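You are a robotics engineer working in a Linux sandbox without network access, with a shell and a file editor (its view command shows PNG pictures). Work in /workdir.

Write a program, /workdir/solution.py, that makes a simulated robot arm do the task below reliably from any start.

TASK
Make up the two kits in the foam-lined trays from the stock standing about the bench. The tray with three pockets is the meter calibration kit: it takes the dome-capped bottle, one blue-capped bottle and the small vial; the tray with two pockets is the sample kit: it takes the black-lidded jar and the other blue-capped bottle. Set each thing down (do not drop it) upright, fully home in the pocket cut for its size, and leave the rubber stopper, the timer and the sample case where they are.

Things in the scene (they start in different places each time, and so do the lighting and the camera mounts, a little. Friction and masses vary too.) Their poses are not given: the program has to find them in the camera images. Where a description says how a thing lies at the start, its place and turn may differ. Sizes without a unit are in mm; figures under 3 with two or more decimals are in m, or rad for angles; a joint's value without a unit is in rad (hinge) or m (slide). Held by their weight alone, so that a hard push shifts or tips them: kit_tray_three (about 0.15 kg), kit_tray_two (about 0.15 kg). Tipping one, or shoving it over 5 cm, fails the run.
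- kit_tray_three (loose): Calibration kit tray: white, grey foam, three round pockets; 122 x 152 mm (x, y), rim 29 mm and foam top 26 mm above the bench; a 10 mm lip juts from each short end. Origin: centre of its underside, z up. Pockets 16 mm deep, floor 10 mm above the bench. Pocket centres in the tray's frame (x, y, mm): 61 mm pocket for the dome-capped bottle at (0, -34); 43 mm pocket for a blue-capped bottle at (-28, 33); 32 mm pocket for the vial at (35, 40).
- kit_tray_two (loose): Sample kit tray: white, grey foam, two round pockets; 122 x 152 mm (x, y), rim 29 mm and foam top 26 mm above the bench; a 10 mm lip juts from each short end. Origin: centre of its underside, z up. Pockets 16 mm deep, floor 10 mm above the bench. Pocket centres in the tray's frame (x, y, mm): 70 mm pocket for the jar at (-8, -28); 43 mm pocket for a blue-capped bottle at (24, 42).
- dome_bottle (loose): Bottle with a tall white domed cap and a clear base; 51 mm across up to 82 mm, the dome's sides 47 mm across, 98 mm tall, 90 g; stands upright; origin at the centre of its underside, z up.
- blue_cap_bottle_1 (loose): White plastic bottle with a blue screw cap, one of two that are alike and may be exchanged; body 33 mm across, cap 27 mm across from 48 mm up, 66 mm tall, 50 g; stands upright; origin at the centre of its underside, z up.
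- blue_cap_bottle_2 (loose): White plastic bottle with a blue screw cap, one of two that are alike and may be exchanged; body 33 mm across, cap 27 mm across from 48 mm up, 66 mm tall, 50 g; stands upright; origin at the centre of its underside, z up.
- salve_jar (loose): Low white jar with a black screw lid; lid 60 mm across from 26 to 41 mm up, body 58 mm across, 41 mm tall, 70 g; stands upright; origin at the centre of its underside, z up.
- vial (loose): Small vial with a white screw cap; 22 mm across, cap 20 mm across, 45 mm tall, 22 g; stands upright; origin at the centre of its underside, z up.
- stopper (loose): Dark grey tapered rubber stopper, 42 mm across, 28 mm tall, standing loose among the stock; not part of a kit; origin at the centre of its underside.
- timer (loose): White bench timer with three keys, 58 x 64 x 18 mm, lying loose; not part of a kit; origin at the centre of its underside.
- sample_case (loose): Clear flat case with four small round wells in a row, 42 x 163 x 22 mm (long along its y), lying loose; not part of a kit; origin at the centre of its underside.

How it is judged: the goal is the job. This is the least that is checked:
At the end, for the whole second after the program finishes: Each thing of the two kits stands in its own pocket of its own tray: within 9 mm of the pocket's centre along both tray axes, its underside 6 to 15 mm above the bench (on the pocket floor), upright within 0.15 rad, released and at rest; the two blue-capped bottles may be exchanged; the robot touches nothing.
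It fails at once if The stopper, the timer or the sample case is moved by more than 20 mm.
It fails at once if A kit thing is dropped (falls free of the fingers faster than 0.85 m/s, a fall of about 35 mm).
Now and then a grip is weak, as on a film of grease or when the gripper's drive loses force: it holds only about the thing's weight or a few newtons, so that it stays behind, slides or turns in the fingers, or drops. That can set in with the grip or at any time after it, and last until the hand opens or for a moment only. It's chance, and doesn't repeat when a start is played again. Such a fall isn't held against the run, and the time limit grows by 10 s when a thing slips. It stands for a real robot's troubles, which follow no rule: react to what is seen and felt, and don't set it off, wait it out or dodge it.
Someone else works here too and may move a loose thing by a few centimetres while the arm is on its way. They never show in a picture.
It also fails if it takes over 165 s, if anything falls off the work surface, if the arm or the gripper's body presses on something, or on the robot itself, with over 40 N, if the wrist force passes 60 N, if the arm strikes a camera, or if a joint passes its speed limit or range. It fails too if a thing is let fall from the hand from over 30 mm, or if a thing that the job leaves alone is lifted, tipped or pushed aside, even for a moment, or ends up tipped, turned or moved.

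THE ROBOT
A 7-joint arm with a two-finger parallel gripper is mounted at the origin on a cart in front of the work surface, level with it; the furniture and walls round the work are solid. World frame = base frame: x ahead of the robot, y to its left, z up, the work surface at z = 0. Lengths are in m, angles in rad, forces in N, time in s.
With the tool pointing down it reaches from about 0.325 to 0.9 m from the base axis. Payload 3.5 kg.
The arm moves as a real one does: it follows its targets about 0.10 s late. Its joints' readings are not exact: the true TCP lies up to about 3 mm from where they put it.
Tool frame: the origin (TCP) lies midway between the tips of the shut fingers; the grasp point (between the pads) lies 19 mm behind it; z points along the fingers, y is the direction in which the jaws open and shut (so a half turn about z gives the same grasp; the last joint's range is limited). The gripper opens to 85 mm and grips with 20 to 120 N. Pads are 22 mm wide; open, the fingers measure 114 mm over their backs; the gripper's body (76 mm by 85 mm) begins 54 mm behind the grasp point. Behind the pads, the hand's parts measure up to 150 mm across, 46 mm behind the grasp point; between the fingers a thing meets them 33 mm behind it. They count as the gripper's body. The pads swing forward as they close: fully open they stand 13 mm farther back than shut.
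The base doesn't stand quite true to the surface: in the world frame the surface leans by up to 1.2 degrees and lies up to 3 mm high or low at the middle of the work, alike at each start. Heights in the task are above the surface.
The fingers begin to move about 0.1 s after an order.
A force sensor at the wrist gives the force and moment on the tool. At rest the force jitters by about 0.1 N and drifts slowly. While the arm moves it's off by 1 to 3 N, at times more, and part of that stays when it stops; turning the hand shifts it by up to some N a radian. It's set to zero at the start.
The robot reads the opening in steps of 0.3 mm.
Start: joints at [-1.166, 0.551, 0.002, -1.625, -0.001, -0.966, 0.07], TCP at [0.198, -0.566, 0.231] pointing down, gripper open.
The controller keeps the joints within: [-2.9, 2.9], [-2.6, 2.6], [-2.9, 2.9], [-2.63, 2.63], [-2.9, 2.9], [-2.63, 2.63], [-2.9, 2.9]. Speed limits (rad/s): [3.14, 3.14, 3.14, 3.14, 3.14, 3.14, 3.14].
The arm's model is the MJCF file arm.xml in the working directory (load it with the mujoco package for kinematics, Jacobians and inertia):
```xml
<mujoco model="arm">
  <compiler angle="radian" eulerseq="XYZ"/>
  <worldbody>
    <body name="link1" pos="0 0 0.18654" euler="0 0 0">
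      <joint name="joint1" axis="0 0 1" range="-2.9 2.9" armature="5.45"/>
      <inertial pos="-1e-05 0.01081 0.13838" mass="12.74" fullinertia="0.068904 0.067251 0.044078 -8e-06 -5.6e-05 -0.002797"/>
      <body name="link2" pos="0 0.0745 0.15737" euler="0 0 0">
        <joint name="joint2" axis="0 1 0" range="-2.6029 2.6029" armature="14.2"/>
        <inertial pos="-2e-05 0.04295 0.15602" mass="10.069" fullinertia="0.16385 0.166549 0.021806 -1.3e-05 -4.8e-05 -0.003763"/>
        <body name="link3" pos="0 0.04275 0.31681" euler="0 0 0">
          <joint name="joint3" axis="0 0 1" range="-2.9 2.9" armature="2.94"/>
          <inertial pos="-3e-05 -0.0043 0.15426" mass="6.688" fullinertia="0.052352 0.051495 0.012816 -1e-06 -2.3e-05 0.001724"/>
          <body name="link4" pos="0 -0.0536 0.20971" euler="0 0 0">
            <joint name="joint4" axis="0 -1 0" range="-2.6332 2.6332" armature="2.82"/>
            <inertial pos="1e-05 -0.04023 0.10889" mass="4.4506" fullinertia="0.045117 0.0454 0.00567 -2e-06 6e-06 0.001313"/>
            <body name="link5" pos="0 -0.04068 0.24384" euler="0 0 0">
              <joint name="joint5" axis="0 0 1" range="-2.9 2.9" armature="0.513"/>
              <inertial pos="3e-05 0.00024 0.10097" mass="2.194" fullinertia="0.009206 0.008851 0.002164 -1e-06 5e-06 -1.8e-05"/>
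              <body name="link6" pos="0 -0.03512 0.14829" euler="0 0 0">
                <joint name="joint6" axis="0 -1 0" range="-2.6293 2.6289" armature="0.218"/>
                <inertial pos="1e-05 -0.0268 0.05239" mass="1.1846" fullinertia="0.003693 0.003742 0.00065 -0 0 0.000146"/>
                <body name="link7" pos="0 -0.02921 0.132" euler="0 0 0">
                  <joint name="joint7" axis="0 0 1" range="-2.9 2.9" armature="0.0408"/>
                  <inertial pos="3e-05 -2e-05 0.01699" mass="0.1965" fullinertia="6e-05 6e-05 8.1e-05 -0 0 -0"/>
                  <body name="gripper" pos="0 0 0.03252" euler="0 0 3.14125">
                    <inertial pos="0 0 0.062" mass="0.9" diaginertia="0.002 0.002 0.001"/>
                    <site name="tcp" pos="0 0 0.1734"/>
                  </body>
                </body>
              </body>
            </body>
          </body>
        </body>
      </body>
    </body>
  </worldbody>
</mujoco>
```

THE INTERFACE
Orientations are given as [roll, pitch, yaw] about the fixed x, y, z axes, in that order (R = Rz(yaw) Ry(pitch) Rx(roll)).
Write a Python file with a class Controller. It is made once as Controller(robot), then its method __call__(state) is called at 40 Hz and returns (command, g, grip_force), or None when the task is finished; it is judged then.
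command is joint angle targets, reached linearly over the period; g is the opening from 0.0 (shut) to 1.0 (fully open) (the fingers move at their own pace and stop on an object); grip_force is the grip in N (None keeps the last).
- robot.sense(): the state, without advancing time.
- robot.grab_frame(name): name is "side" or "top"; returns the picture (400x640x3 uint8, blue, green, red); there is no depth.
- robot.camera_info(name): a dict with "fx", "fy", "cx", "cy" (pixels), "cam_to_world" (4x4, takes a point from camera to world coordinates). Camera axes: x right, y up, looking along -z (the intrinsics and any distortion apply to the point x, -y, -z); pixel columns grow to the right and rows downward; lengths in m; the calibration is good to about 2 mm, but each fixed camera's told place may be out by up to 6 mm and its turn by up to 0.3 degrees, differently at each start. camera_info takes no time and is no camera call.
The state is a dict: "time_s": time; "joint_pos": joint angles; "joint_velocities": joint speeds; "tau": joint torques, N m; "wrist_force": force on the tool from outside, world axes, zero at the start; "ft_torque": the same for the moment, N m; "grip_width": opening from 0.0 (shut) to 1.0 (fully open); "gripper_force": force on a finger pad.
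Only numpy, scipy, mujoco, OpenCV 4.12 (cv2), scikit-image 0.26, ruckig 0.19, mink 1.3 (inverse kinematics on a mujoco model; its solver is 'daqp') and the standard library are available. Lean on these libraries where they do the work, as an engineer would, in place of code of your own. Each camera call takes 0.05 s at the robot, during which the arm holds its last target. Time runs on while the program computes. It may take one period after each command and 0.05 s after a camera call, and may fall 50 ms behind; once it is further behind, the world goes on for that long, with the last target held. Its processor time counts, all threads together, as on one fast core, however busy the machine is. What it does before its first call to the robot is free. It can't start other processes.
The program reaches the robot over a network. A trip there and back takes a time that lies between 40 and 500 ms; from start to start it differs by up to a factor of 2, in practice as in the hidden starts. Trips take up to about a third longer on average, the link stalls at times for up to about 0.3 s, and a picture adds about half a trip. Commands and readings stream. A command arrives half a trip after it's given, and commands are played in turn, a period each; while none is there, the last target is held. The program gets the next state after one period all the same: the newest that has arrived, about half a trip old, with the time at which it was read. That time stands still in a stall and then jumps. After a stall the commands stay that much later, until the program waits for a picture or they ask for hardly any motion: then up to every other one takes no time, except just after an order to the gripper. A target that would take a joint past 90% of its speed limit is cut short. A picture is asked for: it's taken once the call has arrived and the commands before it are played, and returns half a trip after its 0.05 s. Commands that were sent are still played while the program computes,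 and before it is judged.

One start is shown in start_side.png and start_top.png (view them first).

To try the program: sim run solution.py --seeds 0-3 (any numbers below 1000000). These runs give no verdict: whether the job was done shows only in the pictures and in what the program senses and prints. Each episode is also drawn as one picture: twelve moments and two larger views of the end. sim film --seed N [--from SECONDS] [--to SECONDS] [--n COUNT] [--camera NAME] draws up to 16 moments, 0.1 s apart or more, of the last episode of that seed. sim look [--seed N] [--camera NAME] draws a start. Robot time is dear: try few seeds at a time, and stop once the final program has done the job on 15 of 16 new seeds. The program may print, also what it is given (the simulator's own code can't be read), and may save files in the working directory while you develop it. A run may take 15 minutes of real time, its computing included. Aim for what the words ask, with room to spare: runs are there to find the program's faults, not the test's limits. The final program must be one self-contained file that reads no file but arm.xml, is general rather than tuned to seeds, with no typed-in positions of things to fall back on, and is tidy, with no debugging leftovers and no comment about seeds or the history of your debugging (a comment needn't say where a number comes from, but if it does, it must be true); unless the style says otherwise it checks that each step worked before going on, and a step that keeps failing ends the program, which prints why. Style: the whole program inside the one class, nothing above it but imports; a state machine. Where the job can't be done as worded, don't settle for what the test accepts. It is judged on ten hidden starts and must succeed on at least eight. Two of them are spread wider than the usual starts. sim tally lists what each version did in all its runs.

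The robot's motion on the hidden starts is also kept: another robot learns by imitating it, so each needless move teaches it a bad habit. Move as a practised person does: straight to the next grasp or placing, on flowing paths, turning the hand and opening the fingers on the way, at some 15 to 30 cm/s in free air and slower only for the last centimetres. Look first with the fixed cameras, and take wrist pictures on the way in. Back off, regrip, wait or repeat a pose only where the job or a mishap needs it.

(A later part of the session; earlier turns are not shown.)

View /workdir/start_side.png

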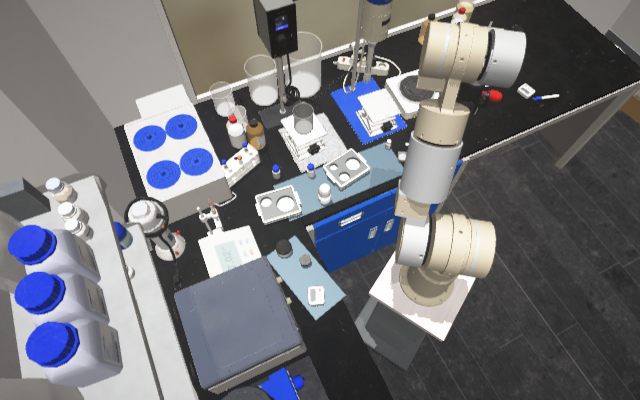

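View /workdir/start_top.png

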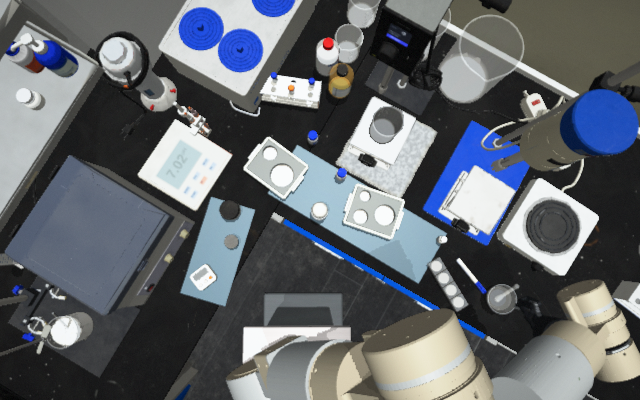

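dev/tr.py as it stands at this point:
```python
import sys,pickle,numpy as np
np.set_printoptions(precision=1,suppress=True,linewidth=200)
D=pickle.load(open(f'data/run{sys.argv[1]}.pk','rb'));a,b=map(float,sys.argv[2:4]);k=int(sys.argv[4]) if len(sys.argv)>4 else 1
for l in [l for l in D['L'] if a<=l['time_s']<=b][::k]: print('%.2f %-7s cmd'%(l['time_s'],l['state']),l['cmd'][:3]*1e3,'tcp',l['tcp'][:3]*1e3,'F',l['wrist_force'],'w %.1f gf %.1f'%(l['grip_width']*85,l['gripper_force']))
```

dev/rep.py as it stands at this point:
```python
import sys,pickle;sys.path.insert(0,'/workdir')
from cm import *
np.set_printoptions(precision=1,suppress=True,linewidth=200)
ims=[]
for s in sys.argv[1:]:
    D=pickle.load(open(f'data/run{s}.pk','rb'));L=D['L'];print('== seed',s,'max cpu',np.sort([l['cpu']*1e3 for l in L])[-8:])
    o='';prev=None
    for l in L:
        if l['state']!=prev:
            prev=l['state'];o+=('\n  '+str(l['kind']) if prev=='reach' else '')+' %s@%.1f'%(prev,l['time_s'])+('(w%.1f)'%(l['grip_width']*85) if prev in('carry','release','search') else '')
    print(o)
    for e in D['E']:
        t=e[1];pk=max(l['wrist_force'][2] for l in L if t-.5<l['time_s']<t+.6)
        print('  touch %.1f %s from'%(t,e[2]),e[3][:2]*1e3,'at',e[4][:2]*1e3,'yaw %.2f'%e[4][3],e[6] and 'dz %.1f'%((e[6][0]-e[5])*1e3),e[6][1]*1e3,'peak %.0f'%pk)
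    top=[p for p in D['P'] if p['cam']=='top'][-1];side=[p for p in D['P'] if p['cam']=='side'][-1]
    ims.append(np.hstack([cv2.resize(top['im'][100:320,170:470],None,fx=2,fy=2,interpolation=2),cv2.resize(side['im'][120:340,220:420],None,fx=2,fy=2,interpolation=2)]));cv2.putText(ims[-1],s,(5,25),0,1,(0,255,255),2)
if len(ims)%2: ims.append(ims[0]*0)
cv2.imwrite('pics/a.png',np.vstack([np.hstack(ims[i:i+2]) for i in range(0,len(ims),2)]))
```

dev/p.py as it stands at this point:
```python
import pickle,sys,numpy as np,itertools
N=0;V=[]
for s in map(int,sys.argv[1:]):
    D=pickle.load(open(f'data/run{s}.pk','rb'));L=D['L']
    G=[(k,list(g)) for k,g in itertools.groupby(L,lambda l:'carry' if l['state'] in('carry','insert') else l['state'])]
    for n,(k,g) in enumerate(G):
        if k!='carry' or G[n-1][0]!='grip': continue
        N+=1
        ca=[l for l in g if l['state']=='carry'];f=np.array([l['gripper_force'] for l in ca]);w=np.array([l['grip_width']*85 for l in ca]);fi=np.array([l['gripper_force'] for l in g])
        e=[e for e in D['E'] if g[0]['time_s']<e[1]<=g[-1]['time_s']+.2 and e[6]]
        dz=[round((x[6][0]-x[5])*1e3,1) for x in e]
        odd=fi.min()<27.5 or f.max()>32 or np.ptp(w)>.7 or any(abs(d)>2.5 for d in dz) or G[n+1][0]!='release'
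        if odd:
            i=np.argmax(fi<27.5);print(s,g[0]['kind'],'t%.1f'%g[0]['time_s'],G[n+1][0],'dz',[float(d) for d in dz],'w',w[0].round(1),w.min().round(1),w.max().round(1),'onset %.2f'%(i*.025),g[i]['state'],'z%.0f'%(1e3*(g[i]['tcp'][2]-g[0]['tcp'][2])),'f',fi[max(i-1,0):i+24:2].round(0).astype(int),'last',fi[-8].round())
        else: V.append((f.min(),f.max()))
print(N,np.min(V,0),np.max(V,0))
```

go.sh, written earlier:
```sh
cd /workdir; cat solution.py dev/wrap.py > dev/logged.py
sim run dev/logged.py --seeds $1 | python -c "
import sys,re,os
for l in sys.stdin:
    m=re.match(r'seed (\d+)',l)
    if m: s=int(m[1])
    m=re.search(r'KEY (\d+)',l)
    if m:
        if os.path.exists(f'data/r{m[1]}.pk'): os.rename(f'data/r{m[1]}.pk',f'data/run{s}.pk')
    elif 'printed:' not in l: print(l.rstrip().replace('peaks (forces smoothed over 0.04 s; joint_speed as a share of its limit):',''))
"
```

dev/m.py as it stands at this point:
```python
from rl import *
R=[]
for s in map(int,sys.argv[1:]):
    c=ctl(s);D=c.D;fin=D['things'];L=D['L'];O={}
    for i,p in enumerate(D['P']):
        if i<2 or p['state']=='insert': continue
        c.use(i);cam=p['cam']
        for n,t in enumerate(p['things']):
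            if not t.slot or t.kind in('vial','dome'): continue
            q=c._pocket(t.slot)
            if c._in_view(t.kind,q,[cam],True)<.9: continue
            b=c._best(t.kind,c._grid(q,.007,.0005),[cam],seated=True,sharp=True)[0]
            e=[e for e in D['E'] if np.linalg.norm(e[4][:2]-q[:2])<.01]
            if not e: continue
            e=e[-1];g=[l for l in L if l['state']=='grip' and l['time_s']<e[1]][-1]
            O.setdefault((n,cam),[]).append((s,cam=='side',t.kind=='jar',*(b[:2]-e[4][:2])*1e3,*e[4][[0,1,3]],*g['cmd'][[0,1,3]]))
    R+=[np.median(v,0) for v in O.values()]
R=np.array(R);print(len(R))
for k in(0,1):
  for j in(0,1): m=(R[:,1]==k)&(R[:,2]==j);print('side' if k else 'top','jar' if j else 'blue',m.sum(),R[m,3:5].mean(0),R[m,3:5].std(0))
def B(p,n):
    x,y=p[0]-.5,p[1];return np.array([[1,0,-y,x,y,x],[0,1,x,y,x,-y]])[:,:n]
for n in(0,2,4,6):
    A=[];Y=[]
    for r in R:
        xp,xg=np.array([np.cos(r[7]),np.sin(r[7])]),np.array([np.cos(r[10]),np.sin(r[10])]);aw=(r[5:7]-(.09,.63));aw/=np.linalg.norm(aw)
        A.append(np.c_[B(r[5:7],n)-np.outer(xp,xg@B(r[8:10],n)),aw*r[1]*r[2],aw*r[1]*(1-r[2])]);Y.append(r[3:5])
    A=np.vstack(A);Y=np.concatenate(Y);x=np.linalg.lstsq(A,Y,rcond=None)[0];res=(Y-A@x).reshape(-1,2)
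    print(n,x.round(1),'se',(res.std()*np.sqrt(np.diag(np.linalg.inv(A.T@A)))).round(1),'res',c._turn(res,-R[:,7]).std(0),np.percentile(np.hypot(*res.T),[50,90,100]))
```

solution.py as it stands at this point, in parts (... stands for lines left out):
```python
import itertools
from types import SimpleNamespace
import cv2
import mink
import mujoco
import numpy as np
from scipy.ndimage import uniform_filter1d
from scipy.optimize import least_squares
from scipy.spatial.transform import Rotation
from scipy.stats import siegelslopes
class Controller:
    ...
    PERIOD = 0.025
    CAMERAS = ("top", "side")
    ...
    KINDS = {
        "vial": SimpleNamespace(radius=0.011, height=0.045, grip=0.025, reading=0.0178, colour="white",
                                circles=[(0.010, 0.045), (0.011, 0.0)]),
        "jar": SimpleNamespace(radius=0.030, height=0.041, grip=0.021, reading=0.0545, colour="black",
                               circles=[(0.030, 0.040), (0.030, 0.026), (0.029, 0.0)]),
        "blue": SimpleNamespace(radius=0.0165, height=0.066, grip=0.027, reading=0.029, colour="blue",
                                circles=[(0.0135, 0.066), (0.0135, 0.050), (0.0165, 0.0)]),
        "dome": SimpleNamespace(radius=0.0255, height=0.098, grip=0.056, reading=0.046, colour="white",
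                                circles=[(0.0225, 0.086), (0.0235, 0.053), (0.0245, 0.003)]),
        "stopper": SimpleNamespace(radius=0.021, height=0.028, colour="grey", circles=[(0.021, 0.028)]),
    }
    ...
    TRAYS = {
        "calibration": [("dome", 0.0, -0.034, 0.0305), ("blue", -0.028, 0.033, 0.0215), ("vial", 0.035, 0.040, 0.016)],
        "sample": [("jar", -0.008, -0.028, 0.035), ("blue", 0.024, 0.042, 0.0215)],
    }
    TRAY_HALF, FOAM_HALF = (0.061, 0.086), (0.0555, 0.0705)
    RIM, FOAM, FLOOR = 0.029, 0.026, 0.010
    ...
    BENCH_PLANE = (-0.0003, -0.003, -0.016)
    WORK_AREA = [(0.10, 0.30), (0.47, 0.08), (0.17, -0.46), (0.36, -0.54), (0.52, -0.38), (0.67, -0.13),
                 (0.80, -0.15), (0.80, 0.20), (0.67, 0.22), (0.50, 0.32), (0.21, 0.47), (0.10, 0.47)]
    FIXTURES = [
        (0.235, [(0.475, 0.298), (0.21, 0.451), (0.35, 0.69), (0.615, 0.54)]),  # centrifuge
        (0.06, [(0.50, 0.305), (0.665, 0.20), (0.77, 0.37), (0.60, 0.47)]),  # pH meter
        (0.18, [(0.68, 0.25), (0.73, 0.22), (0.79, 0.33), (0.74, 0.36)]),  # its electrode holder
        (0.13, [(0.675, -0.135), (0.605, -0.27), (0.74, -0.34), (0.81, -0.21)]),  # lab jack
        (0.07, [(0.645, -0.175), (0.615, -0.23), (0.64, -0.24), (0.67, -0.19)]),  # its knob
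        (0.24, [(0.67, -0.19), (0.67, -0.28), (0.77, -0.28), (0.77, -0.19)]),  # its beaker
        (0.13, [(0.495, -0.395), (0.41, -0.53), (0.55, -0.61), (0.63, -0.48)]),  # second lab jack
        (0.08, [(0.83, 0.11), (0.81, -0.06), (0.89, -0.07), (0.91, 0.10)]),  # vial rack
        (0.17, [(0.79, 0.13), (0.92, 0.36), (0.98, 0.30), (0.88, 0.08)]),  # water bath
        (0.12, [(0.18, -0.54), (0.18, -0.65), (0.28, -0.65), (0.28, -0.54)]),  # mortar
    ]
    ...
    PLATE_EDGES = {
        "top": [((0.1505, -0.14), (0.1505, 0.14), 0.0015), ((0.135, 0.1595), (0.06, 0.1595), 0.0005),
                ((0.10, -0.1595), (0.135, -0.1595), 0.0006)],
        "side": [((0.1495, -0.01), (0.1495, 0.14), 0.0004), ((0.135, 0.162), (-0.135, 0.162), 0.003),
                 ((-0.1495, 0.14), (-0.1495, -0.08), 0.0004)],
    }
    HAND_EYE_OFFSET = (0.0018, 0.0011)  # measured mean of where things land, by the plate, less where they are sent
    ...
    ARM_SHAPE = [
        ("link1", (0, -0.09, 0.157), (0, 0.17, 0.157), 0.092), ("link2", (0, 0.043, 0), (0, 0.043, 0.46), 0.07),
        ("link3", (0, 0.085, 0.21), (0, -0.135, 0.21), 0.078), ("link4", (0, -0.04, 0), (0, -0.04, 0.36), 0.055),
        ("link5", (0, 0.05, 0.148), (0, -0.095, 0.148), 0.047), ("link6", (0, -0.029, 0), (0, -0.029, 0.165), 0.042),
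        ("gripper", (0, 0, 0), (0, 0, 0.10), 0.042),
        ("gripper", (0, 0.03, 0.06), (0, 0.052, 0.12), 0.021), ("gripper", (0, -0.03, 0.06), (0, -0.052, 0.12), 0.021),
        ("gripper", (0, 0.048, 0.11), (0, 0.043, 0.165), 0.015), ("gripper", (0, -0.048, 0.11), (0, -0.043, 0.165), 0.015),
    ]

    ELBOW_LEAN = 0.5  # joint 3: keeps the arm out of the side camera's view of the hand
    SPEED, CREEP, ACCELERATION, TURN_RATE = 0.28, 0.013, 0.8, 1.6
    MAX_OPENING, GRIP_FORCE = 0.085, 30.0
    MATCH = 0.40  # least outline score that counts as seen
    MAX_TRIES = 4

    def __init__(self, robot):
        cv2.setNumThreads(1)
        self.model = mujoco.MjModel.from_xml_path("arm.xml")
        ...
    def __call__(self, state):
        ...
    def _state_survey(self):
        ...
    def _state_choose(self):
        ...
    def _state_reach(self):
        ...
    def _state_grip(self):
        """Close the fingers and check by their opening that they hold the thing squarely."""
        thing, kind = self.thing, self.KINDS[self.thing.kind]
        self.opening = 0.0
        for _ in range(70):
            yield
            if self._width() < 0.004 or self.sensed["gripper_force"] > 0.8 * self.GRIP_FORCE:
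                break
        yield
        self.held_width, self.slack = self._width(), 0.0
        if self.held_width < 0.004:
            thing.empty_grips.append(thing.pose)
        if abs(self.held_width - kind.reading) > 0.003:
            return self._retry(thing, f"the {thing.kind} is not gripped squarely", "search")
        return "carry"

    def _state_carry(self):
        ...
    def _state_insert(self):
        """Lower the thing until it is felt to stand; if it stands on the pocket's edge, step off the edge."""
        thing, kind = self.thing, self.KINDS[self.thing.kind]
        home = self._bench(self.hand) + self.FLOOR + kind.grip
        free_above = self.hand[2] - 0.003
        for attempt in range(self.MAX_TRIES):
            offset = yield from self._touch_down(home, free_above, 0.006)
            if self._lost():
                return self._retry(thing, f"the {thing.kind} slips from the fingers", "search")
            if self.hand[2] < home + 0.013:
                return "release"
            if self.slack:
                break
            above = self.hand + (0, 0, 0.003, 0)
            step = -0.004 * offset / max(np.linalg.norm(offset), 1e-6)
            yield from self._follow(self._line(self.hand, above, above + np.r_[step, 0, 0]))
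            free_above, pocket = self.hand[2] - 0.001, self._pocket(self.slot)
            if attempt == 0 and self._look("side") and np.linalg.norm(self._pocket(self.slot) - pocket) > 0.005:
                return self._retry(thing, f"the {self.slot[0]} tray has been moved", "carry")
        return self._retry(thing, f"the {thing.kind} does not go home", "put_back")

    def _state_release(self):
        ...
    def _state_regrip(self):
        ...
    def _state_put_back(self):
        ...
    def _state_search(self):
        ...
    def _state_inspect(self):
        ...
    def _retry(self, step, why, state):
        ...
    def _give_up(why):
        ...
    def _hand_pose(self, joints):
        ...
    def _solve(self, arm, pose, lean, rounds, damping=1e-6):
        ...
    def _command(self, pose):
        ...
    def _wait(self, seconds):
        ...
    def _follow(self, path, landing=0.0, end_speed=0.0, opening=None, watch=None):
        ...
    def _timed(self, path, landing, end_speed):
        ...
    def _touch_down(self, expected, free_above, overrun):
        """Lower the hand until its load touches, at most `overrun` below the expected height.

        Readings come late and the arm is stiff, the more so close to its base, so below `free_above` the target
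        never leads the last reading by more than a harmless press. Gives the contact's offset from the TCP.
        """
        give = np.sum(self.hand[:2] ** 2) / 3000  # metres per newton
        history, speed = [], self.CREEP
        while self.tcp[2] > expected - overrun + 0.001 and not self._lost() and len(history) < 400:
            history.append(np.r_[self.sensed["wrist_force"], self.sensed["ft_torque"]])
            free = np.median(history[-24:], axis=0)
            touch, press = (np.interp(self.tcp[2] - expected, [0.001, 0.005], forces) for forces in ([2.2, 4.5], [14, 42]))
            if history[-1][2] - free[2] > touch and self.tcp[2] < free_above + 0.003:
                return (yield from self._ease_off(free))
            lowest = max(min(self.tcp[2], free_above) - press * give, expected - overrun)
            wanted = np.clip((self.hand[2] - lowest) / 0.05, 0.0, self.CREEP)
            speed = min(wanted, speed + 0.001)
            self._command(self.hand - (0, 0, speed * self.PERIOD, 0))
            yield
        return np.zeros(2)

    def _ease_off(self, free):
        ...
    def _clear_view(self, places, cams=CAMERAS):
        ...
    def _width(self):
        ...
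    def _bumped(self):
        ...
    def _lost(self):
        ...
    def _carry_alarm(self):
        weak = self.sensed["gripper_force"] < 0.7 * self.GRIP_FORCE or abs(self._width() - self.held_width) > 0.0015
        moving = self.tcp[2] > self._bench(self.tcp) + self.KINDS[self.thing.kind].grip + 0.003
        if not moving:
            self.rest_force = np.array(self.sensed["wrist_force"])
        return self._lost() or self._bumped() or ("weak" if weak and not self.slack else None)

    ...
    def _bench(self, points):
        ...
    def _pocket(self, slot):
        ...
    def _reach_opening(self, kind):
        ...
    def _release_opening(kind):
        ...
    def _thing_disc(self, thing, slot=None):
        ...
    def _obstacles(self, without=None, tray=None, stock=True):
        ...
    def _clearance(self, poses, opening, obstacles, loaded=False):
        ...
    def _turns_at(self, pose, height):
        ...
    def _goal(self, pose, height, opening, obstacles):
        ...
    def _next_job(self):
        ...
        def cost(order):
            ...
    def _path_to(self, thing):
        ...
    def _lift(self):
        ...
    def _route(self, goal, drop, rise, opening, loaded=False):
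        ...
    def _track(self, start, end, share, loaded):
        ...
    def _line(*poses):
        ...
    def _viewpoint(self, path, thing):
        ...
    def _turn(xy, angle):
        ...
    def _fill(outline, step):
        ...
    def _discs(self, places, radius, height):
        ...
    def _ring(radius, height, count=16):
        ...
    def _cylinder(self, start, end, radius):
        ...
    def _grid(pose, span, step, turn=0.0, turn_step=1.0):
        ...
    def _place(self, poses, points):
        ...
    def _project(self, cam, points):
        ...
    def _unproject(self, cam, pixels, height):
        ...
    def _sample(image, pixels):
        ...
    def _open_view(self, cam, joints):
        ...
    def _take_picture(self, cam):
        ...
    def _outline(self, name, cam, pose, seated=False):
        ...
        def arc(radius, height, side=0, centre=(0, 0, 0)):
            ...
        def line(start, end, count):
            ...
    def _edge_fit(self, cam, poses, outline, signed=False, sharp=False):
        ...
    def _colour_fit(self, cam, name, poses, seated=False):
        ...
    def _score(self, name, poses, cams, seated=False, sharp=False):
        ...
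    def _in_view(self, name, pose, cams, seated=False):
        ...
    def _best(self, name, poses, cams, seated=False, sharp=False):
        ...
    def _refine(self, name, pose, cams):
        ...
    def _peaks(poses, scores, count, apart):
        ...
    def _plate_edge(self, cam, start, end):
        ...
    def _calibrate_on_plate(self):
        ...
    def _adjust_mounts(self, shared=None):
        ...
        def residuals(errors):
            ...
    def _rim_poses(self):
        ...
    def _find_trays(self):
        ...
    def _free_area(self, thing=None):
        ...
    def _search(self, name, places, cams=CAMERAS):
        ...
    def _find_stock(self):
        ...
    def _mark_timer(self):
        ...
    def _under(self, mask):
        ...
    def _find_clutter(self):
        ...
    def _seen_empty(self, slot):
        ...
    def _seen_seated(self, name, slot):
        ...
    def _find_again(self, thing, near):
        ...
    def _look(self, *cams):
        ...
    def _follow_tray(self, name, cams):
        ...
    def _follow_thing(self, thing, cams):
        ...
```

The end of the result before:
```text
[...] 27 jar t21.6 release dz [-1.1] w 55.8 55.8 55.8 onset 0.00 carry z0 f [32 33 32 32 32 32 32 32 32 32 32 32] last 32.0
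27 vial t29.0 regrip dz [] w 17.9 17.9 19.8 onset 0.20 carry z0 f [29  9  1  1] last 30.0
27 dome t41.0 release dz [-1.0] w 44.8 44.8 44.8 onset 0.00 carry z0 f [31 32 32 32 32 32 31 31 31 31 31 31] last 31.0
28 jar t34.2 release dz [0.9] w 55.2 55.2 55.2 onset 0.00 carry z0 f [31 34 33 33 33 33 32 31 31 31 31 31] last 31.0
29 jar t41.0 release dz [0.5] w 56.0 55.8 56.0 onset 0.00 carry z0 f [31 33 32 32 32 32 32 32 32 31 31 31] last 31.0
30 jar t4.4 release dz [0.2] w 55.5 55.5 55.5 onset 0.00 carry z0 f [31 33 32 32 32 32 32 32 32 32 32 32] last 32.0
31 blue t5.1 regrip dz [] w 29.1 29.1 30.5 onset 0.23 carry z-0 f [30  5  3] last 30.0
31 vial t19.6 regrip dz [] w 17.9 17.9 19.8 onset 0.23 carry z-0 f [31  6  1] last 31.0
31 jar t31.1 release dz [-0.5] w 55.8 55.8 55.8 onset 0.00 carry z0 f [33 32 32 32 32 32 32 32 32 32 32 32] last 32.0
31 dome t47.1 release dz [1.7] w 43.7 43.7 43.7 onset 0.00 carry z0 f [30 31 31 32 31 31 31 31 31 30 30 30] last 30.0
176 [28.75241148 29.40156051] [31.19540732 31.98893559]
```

```bash
cd /workdir && export OMP_NUM_THREADS=1; sed -i 's/c=ctl(s);D=c.D;fin=D\[.things.\];L=D/c=ctl(s);D=c.D;fin=D["things"];L=D/; s/A=\[\];Y=\[\]$/A=[];Y=[]/' dev/m.py; python - <<'E'
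s=open('dev/m.py').read()
s=s.replace("Y.append(r[3:5])","Y.append(r[3:5]-(r[0]<24)*(np.eye(2)-np.outer(xp,xg))@(1.8,1.1))")
s+="""
for r,e in zip(R,res):
    if r[9]>.25 : print(int(r[0]),r[8:10],r[10].round(2),r[7].round(2),c._turn(r[3:5]-(r[0]<24)*(np.eye(2)-np.outer([np.cos(r[7]),np.sin(r[7])],[np.cos(r[10]),np.sin(r[10])]))@(1.8,1.1),-r[7]))
"""
open('dev/m.py','w').write(s)
E
python dev/m.py $(seq 0 31) 2>/dev/null; python dev/tr.py 18 33 35.2 3; python dev/rep.py 18 | grep vial
```

```text
137
top blue 31 [1.879 1.24 ] [1.63  1.564]
top jar 15 [1.4   0.667] [1.227 2.055]
side blue 62 [1.597 0.358] [1.785 1.579]
side jar 29 [0.759 0.172] [1.426 2.415]
0 [0.3 0.4] se [0.3 0.2] res [1.618 1.482] [1.645 3.565 5.778]
2 [0.  0.  0.3 0.4] se [0.2 0.2 0.3 0.2] res [1.619 1.48 ] [1.616 3.593 5.798]
4 [ 0.  -0.3  2.   2.7 -0.1  0.3] se [0.2 0.2 0.7 0.6 0.3 0.2] res [1.559 1.425] [1.6   3.39  5.503]
6 [ 0.2 -0.3  1.5  1.1  1.3 -2.8 -0.2  0.4] se [0.2 0.2 0.8 0.7 0.6 0.8 0.3 0.2] res [1.478 1.415] [1.62  3.147 4.956]
4 [0.304 0.312] 1.4 1.2 [1.006 0.708]
4 [0.304 0.312] 1.4 1.2 [-0.207 -0.306]
9 [0.296 0.337] 1.35 2.14 [-3.306  0.14 ]
12 [0.329 0.266] -0.31 -0.35 [ 1.598 -0.025]
12 [0.329 0.266] -0.31 -0.35 [0.314 0.568]
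21 [0.383 0.284] 0.76 1.15 [-3.602 -1.668]
21 [0.383 0.284] 0.76 1.15 [-2.257 -1.612]
26 [0.362 0.285] 0.65 1.48 [-1.947 -0.677]
30 [0.334 0.293] 1.57 1.97 [-0.949 -0.955]
33.01 insert  cmd [ 494.4 -207.4   55.9] tcp [ 493.3 -207.    63.4] F [ 0.8 -1.4 -0.6] w 19.0 gf 29.3
33.08 insert  cmd [ 494.4 -207.4   54.9] tcp [ 493.7 -206.4   60.3] F [ 1.3 -0.5 -0.7] w 19.0 gf 29.3
33.16 insert  cmd [ 494.4 -207.4   53.9] tcp [ 494.  -206.3   57.9] F [ 1.4 -0.1 -0.6] w 19.0 gf 29.3
33.23 insert  cmd [ 494.4 -207.4   53. ] tcp [ 494.3 -206.5   57.1] F [ 1.2 -0.3 -0.4] w 19.0 gf 29.3
33.30 insert  cmd [ 494.4 -207.4   52. ] tcp [ 494.7 -206.9   56.6] F [ 1.4 -0.7  0.2] w 19.0 gf 29.3
33.38 insert  cmd [ 494.4 -207.4   51.1] tcp [ 495.  -207.3   55.7] F [ 1.4 -0.3  0.1] w 19.0 gf 29.3
33.46 insert  cmd [ 494.4 -207.4   50.8] tcp [ 495.1 -207.5   54.8] F [ 1.1 -0.9 -0.1] w 19.0 gf 29.3
33.53 insert  cmd [ 494.4 -207.4   50.4] tcp [ 495.1 -207.6   53.7] F [ 1.3 -0.4 -0.4] w 19.0 gf 29.3
33.61 insert  cmd [ 494.4 -207.4   49.9] tcp [ 494.8 -207.5   52.6] F [ 1.1 -0.3 -0.2] w 19.0 gf 29.3
33.68 insert  cmd [ 494.4 -207.4   49.1] tcp [ 494.6 -207.4   51.5] F [ 1.6 -0.4 -0.4] w 19.0 gf 29.3
33.76 insert  cmd [ 494.4 -207.4   48.1] tcp [ 494.4 -207.4   50.8] F [ 1.2 -0.2 -0.1] w 19.0 gf 29.3
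33.82 insert  cmd [ 494.4 -207.4   47.1] tcp [ 494.4 -207.3   50.6] F [ 1.2 -0.1  0.5] w 19.0 gf 29.3
33.91 insert  cmd [ 494.4 -207.4   50.3] tcp [ 494.5 -207.4   50.3] F [ 0.5 -0.2  3. ] w 19.0 gf 29.6
33.98 insert  cmd [ 494.4 -207.4   50.3] tcp [ 494.6 -207.5   50. ] F [-0.3  0.8  8.3] w 19.0 gf 30.1
34.37 carry   cmd [ 494.4 -207.4   51.3] tcp [ 494.9 -207.7   50.2] F [ 0.7 -0.1  4.2] w 19.0 gf 29.8
34.44 carry   cmd [ 494.4 -207.4   55.2] tcp [ 494.9 -207.6   50.2] F [ 1.1 -0.6  3.7] w 19.0 gf 29.8
34.51 carry   cmd [ 494.4 -207.4   63.6] tcp [ 494.8 -207.5   50.2] F [ 1.2 -0.8  2.9] w 19.0 gf 29.7
34.58 carry   cmd [ 494.7 -207.7   74.9] tcp [ 494.5 -207.2   50.2] F [ 1.4 -0.7  1.6] w 19.0 gf 29.6
34.67 carry   cmd [ 495.5 -208.4   84.2] tcp [ 493.3 -206.7   51.9] F [ 0.9 -0.2 -1.1] w 19.0 gf 29.3
34.73 carry   cmd [ 496.9 -209.7   88.5] tcp [ 492.7 -206.5   56.7] F [ 0.8 -1.  -1.5] w 19.0 gf 29.3
34.82 carry   cmd [ 498.6 -211.4   86.4] tcp [ 492.8 -206.8   67.8] F [ 0.9 -1.  -0.8] w 19.0 gf 29.3
34.89 carry   cmd [ 499.6 -212.3   79.6] tcp [ 494.6 -207.9   79.1] F [ 1.3 -0.7  0.1] w 19.0 gf 29.3
34.97 carry   cmd [ 499.8 -212.5   72.6] tcp [ 496.6 -209.5   87.8] F [ 0.9 -0.8  1. ] w 19.0 gf 29.3
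35.04 carry   cmd [ 499.9 -212.6   67.2] tcp [ 499.4 -211.1   90.4] F [ 1.6 -0.2  0.8] w 19.0 gf 29.3
35.11 carry   cmd [ 499.9 -212.6   63. ] tcp [ 500.3 -212.5   86.8] F [ 1.7 -0.5  0.9] w 19.0 gf 29.3
35.19 carry   cmd [ 499.9 -212.6   59.9] tcp [ 499.3 -212.8   77.1] F [ 1.1 -1.  -1.2] w 19.0 gf 29.3
  vial reach@25.8 grip@29.1 carry@29.6(w19.0) insert@32.9 carry@34.0(w19.0) insert@35.3 put_back@39.4 search@45.3(w19.0)
  touch 34.0 vial from [270.8 331.1] at [ 494.4 -207.4] yaw 2.20 dz 13.8 [ 8.7 -2. ] peak 12
  touch 36.0 vial from [270.8 331.1] at [ 499.9 -212.6] yaw 2.20 dz 17.0 [ 0.9 -4.6] peak 13
  touch 37.1 vial from [270.8 331.1] at [ 499.2 -209.1] yaw 2.20 dz 16.7 [ 6.3 -4.5] peak 13
  touch 38.2 vial from [270.8 331.1] at [ 496.3 -207.1] yaw 2.20 dz 13.9 [  3.9 -10. ] peak 21
  touch 39.1 vial from [270.8 331.1] at [ 495.1 -203.8] yaw 2.20 dz 13.2 [-62.2 -18.6] peak 4
  touch 45.3 vial from [270.8 331.1] at [270.8 331.1] yaw 1.59 dz -0.2 [-7.8 -4.5] peak 19
```

```bash
cd /workdir && python - <<'E'
s=open('solution.py').read()
def rep(a,b):
    global s
    assert s.count(a)==1,a
    s=s.replace(a,b)
rep("0.085, 30.0","0.085, 45.0")
rep("> 0.8 * self.GRIP_FORCE","> 0.9 * self.GRIP_FORCE")
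rep("< 0.7 * self.GRIP_FORCE","< 0.88 * self.GRIP_FORCE")
rep("home + 0.013","home + 0.010")
rep("[2.2, 4.5]","[2.2, 3.5]")
open('solution.py','w').write(s)
E
cat > dev/inj.py <<'E'

B2=Controller
class Controller(B2):
    def _goal(s,pose,height,opening,obstacles):
        g=B2._goal(s,pose,height,opening,obstacles).copy()
        if s.state=='carry':
            a=np.random.default_rng(int(abs(pose[0])*1e6)).uniform(0,6.28);g[:2]+=.0065*np.array([np.cos(a),np.sin(a)]);print('inj',s.thing.kind,np.round([np.cos(a),np.sin(a)],2))
        return g
E
sed 's#dev/wrap.py >#dev/wrap.py dev/inj.py >#' dev/go.sh > dev/goi.sh; bash dev/goi.sh 32-34 | grep -v drawn; python dev/rep.py 32 33 34; python dev/p.py 32 33 34
```

View /workdir/pics/a.png

```text
seed 32: ran (52.97 s, 0.67 s of it while the program computed)
   {'wrist_N': 20.49, 'joint_speed': 0.52}
    inj jar [0.64 0.77]
    inj blue [-0.9   0.43]
    inj vial [-0.98  0.18]
    inj blue [ 0.36 -0.93]
    inj dome [-0.  1.]
    Both kits are made up.
seed 33: ran (50.34 s, 0.57 s of it while the program computed)
   {'wrist_N': 23.2, 'joint_speed': 0.56}; upsets: ['dome_bottle was moved 18 mm at 6.8 s']
    inj jar [-0.59  0.81]
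    inj blue [0.56 0.83]
    inj vial [0.81 0.59]
    inj blue [ 0.76 -0.65]
    inj dome [ 0.75 -0.66]
    Both kits are made up.
seed 34: ran (50.68 s, 0.64 s of it while the program computed)
   {'wrist_N': 16.19, 'joint_speed': 0.5}
    inj jar [ 0.65 -0.76]
    inj blue [-0.81 -0.58]
    inj vial [ 0.99 -0.11]
    inj blue [-0.93 -0.36]
    inj dome [0.55 0.84]
    Both kits are made up.
3 run
== seed 32 max cpu [  34.8   45.2   53.2   66.6   80.2   83.   100.9 1320.1]

  jar reach@0.0 grip@4.4 carry@5.0(w54.9) insert@7.8 release@10.9(w54.9)
  blue reach@11.1 grip@14.1 carry@14.7(w29.4) insert@16.6 release@18.7(w29.4)
  vial reach@18.9 grip@22.1 carry@22.8(w17.9) insert@25.9 release@29.8(w17.9)
  blue reach@29.9 grip@32.6 carry@33.2(w29.7) insert@35.1 release@40.7(w29.7)
  dome reach@40.7 grip@43.6 carry@44.2(w44.8) insert@46.1 release@50.0(w44.8) inspect@50.2 done@51.0
  touch 10.9 jar from [ 416.  -375.7] at [608.9  28.6] yaw -0.95 dz 0.1 [-25.6  -0.9] peak 9
  touch 18.7 blue from [515.7 184.3] at [657.2  76.6] yaw 0.05 dz -0.4 [-14.2   1.1] peak 7
  touch 29.8 vial from [465.7 265.5] at [ 478.3 -186.3] yaw -0.75 dz 0.4 [ 0.3 -0.8] peak 18
  touch 36.0 blue from [ 526.  -103.5] at [ 425.8 -177.2] yaw -1.14 dz 16.1 [-2.2 -1.8] peak 17
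  touch 37.3 blue from [ 526.  -103.5] at [ 428.9 -174.6] yaw -1.14 dz 16.8 [11.2  2.1] peak 20
  touch 40.7 blue from [ 526.  -103.5] at [ 425.  -175.4] yaw -1.14 dz 1.1 [-1.  -4.4] peak 13
  touch 50.0 dome from [451.2 -83.2] at [ 425.3 -237.2] yaw -1.11 dz 0.2 [-7.1 -1.2] peak 11
== seed 33 max cpu [  43.1   60.8   65.9   70.9   76.2   80.4   96.3 1278.5]

  jar reach@0.0 grip@4.3 carry@4.9(w55.2) insert@8.2 release@10.7(w55.2)
  blue reach@10.9 grip@14.7 carry@15.3(w29.9) insert@17.1 release@19.3(w29.9)
  vial reach@19.5 grip@22.4 carry@23.0(w17.3) insert@25.7 release@29.5(w17.3)
  blue reach@29.7 grip@32.3 carry@32.9(w29.9) insert@34.4 release@39.0(w29.9)
  dome reach@39.2 grip@42.3 carry@42.9(w43.7) insert@45.0 release@47.5(w43.7) inspect@47.8 done@48.6
  touch 10.7 jar from [ 391.5 -369.5] at [598.8  71.7] yaw -1.29 dz -0.0 [-34.8   7.8] peak 8
  touch 19.3 blue from [464.3 240.8] at [668.  117.8] yaw 1.33 dz -0.9 [0.5 2.5] peak 6
  touch 26.5 vial from [691.5 -64. ] at [ 480.6 -173.3] yaw 1.56 dz 17.1 [7.2 4.3] peak 23
  touch 29.5 vial from [691.5 -64. ] at [ 477.2 -175.4] yaw 1.56 dz 1.8 [-6.7  1.6] peak 18
  touch 35.4 blue from [515.5 -34. ] at [ 419.7 -162.8] yaw 2.14 dz 16.2 [3.8 0.1] peak 13
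  touch 39.0 blue from [515.5 -34. ] at [ 415.7 -163. ] yaw 2.14 dz 1.1 [-8.6 -9.3] peak 16
  touch 47.5 dome from [636.5 -81.2] at [ 418.8 -235.5] yaw 2.09 dz 2.0 [ 6.  -6.7] peak 20
== seed 34 max cpu [  40.1   41.1   41.5   43.9   48.6   60.3   63.1 1283.3]

  jar reach@0.0 grip@4.5 carry@5.1(w54.9) insert@6.5 release@9.4(w54.9)
  blue reach@9.6 grip@13.4 carry@14.0(w29.9) insert@15.5 release@19.3(w29.7)
  vial reach@19.5 grip@23.3 carry@24.0(w17.6) insert@27.2 release@29.8(w17.6)
  blue reach@30.0 grip@32.9 carry@33.5(w28.8) insert@35.0 release@39.4(w28.8)
  dome reach@39.6 grip@42.4 carry@43.0(w44.5) insert@44.6 release@47.8(w44.5) inspect@48.0 done@48.9
  touch 9.4 jar from [ 352.  -303.5] at [ 470.4 -248.4] yaw -1.28 dz -0.2 [-25.6  -6.8] peak 12
  touch 16.7 blue from [465.5 174. ] at [574.  120.8] yaw -0.88 dz 13.7 [  5.3 -16.6] peak 3
  touch 19.3 blue from [465.5 174. ] at [572.8 124.6] yaw -0.88 dz 0.9 [-6.7 -9.2] peak 14
  touch 29.8 vial from [410.9 270. ] at [648.9 118.8] yaw -0.39 dz -1.4 [-3.8 -5.3] peak 15
  touch 35.9 blue from [587.7 -60.8] at [ 511.4 -188.5] yaw -1.54 dz 15.8 [-7.1 -5.6] peak 8
  touch 39.4 blue from [587.7 -60.8] at [ 514.6 -186. ] yaw -1.54 dz 0.9 [-8.9 -7.7] peak 13
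  touch 47.8 dome from [469.7 -64.2] at [597.6  59. ] yaw -1.31 dz -0.5 [-18.3  -0.9] peak 16
32 jar t5.0 release dz [0.1] w 54.9 54.9 54.9 onset 0.00 carry z0 f [47 49 48 48 49 48 48 48 47 47 47 47] last 47.0
32 blue t14.7 release dz [-0.4] w 29.4 29.4 29.4 onset 0.00 carry z0 f [44 45 45 45 45 45 45 45 44 44 44 44] last 44.0
32 vial t22.8 release dz [0.4] w 17.9 17.9 17.9 onset 0.00 carry z0 f [44 45 44 44 45 44 44 45 44 44 44 44] last 44.0
32 blue t33.2 release dz [16.1, 16.8, 1.1] w 29.7 29.7 29.7 onset 0.00 carry z0 f [44 45 45 45 45 45 45 45 44 44 44 44] last 44.0
32 dome t44.2 release dz [0.2] w 44.8 44.8 44.8 onset 0.00 carry z0 f [46 46 46 46 46 46 46 46 46 46 46 46] last 46.0
33 jar t4.9 release dz [-0.0] w 55.2 55.2 55.2 onset 0.00 carry z0 f [47 49 48 49 49 48 48 48 47 47 47 47] last 47.0
33 blue t15.3 release dz [-0.9] w 29.9 29.9 29.9 onset 0.00 carry z0 f [45 45 45 45 45 45 45 45 44 44 44 44] last 44.0
33 vial t23.0 release dz [17.1, 1.8] w 17.3 17.3 17.3 onset 0.00 carry z0 f [45 44 45 45 45 45 45 45 44 44 44 44] last 44.0
33 blue t32.9 release dz [16.2, 1.1] w 29.9 29.9 29.9 onset 0.00 carry z0 f [45 45 45 45 45 45 45 45 45 45 44 44] last 44.0
33 dome t42.9 release dz [2.0] w 43.7 43.7 43.7 onset 0.00 carry z0 f [46 47 46 47 47 47 47 46 46 46 46 46] last 46.0
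34 jar t5.1 release dz [-0.2] w 54.9 54.9 54.9 onset 0.00 carry z0 f [47 48 49 48 48 48 48 48 47 47 47 47] last 47.0
34 blue t14.0 release dz [13.7, 0.9] w 29.9 29.7 29.9 onset 0.00 carry z0 f [44 45 45 45 45 45 45 45 44 44 44 44] last 44.0
34 vial t24.0 release dz [-1.4] w 17.6 17.6 17.6 onset 0.00 carry z0 f [45 44 44 44 44 44 44 44 44 44 44 44] last 44.0
34 blue t33.5 release dz [15.8, 0.9] w 28.8 28.6 28.8 onset 0.00 carry z0 f [44 45 45 45 45 45 45 45 44 44 44 44] last 44.0
34 dome t43.0 release dz [-0.5] w 44.5 44.5 44.5 onset 0.00 carry z0 f [46 47 46 46 46 46 46 46 46 46 46 46] last 46.0
Traceback (most recent call last):
  File "/workdir/dev/p.py", line 16, in <module>
    print(N,np.min(V,0),np.max(V,0))
            ~~~~~~^^^^^
ValueError: zero-size array to reduction operation minimum which has no identity
```

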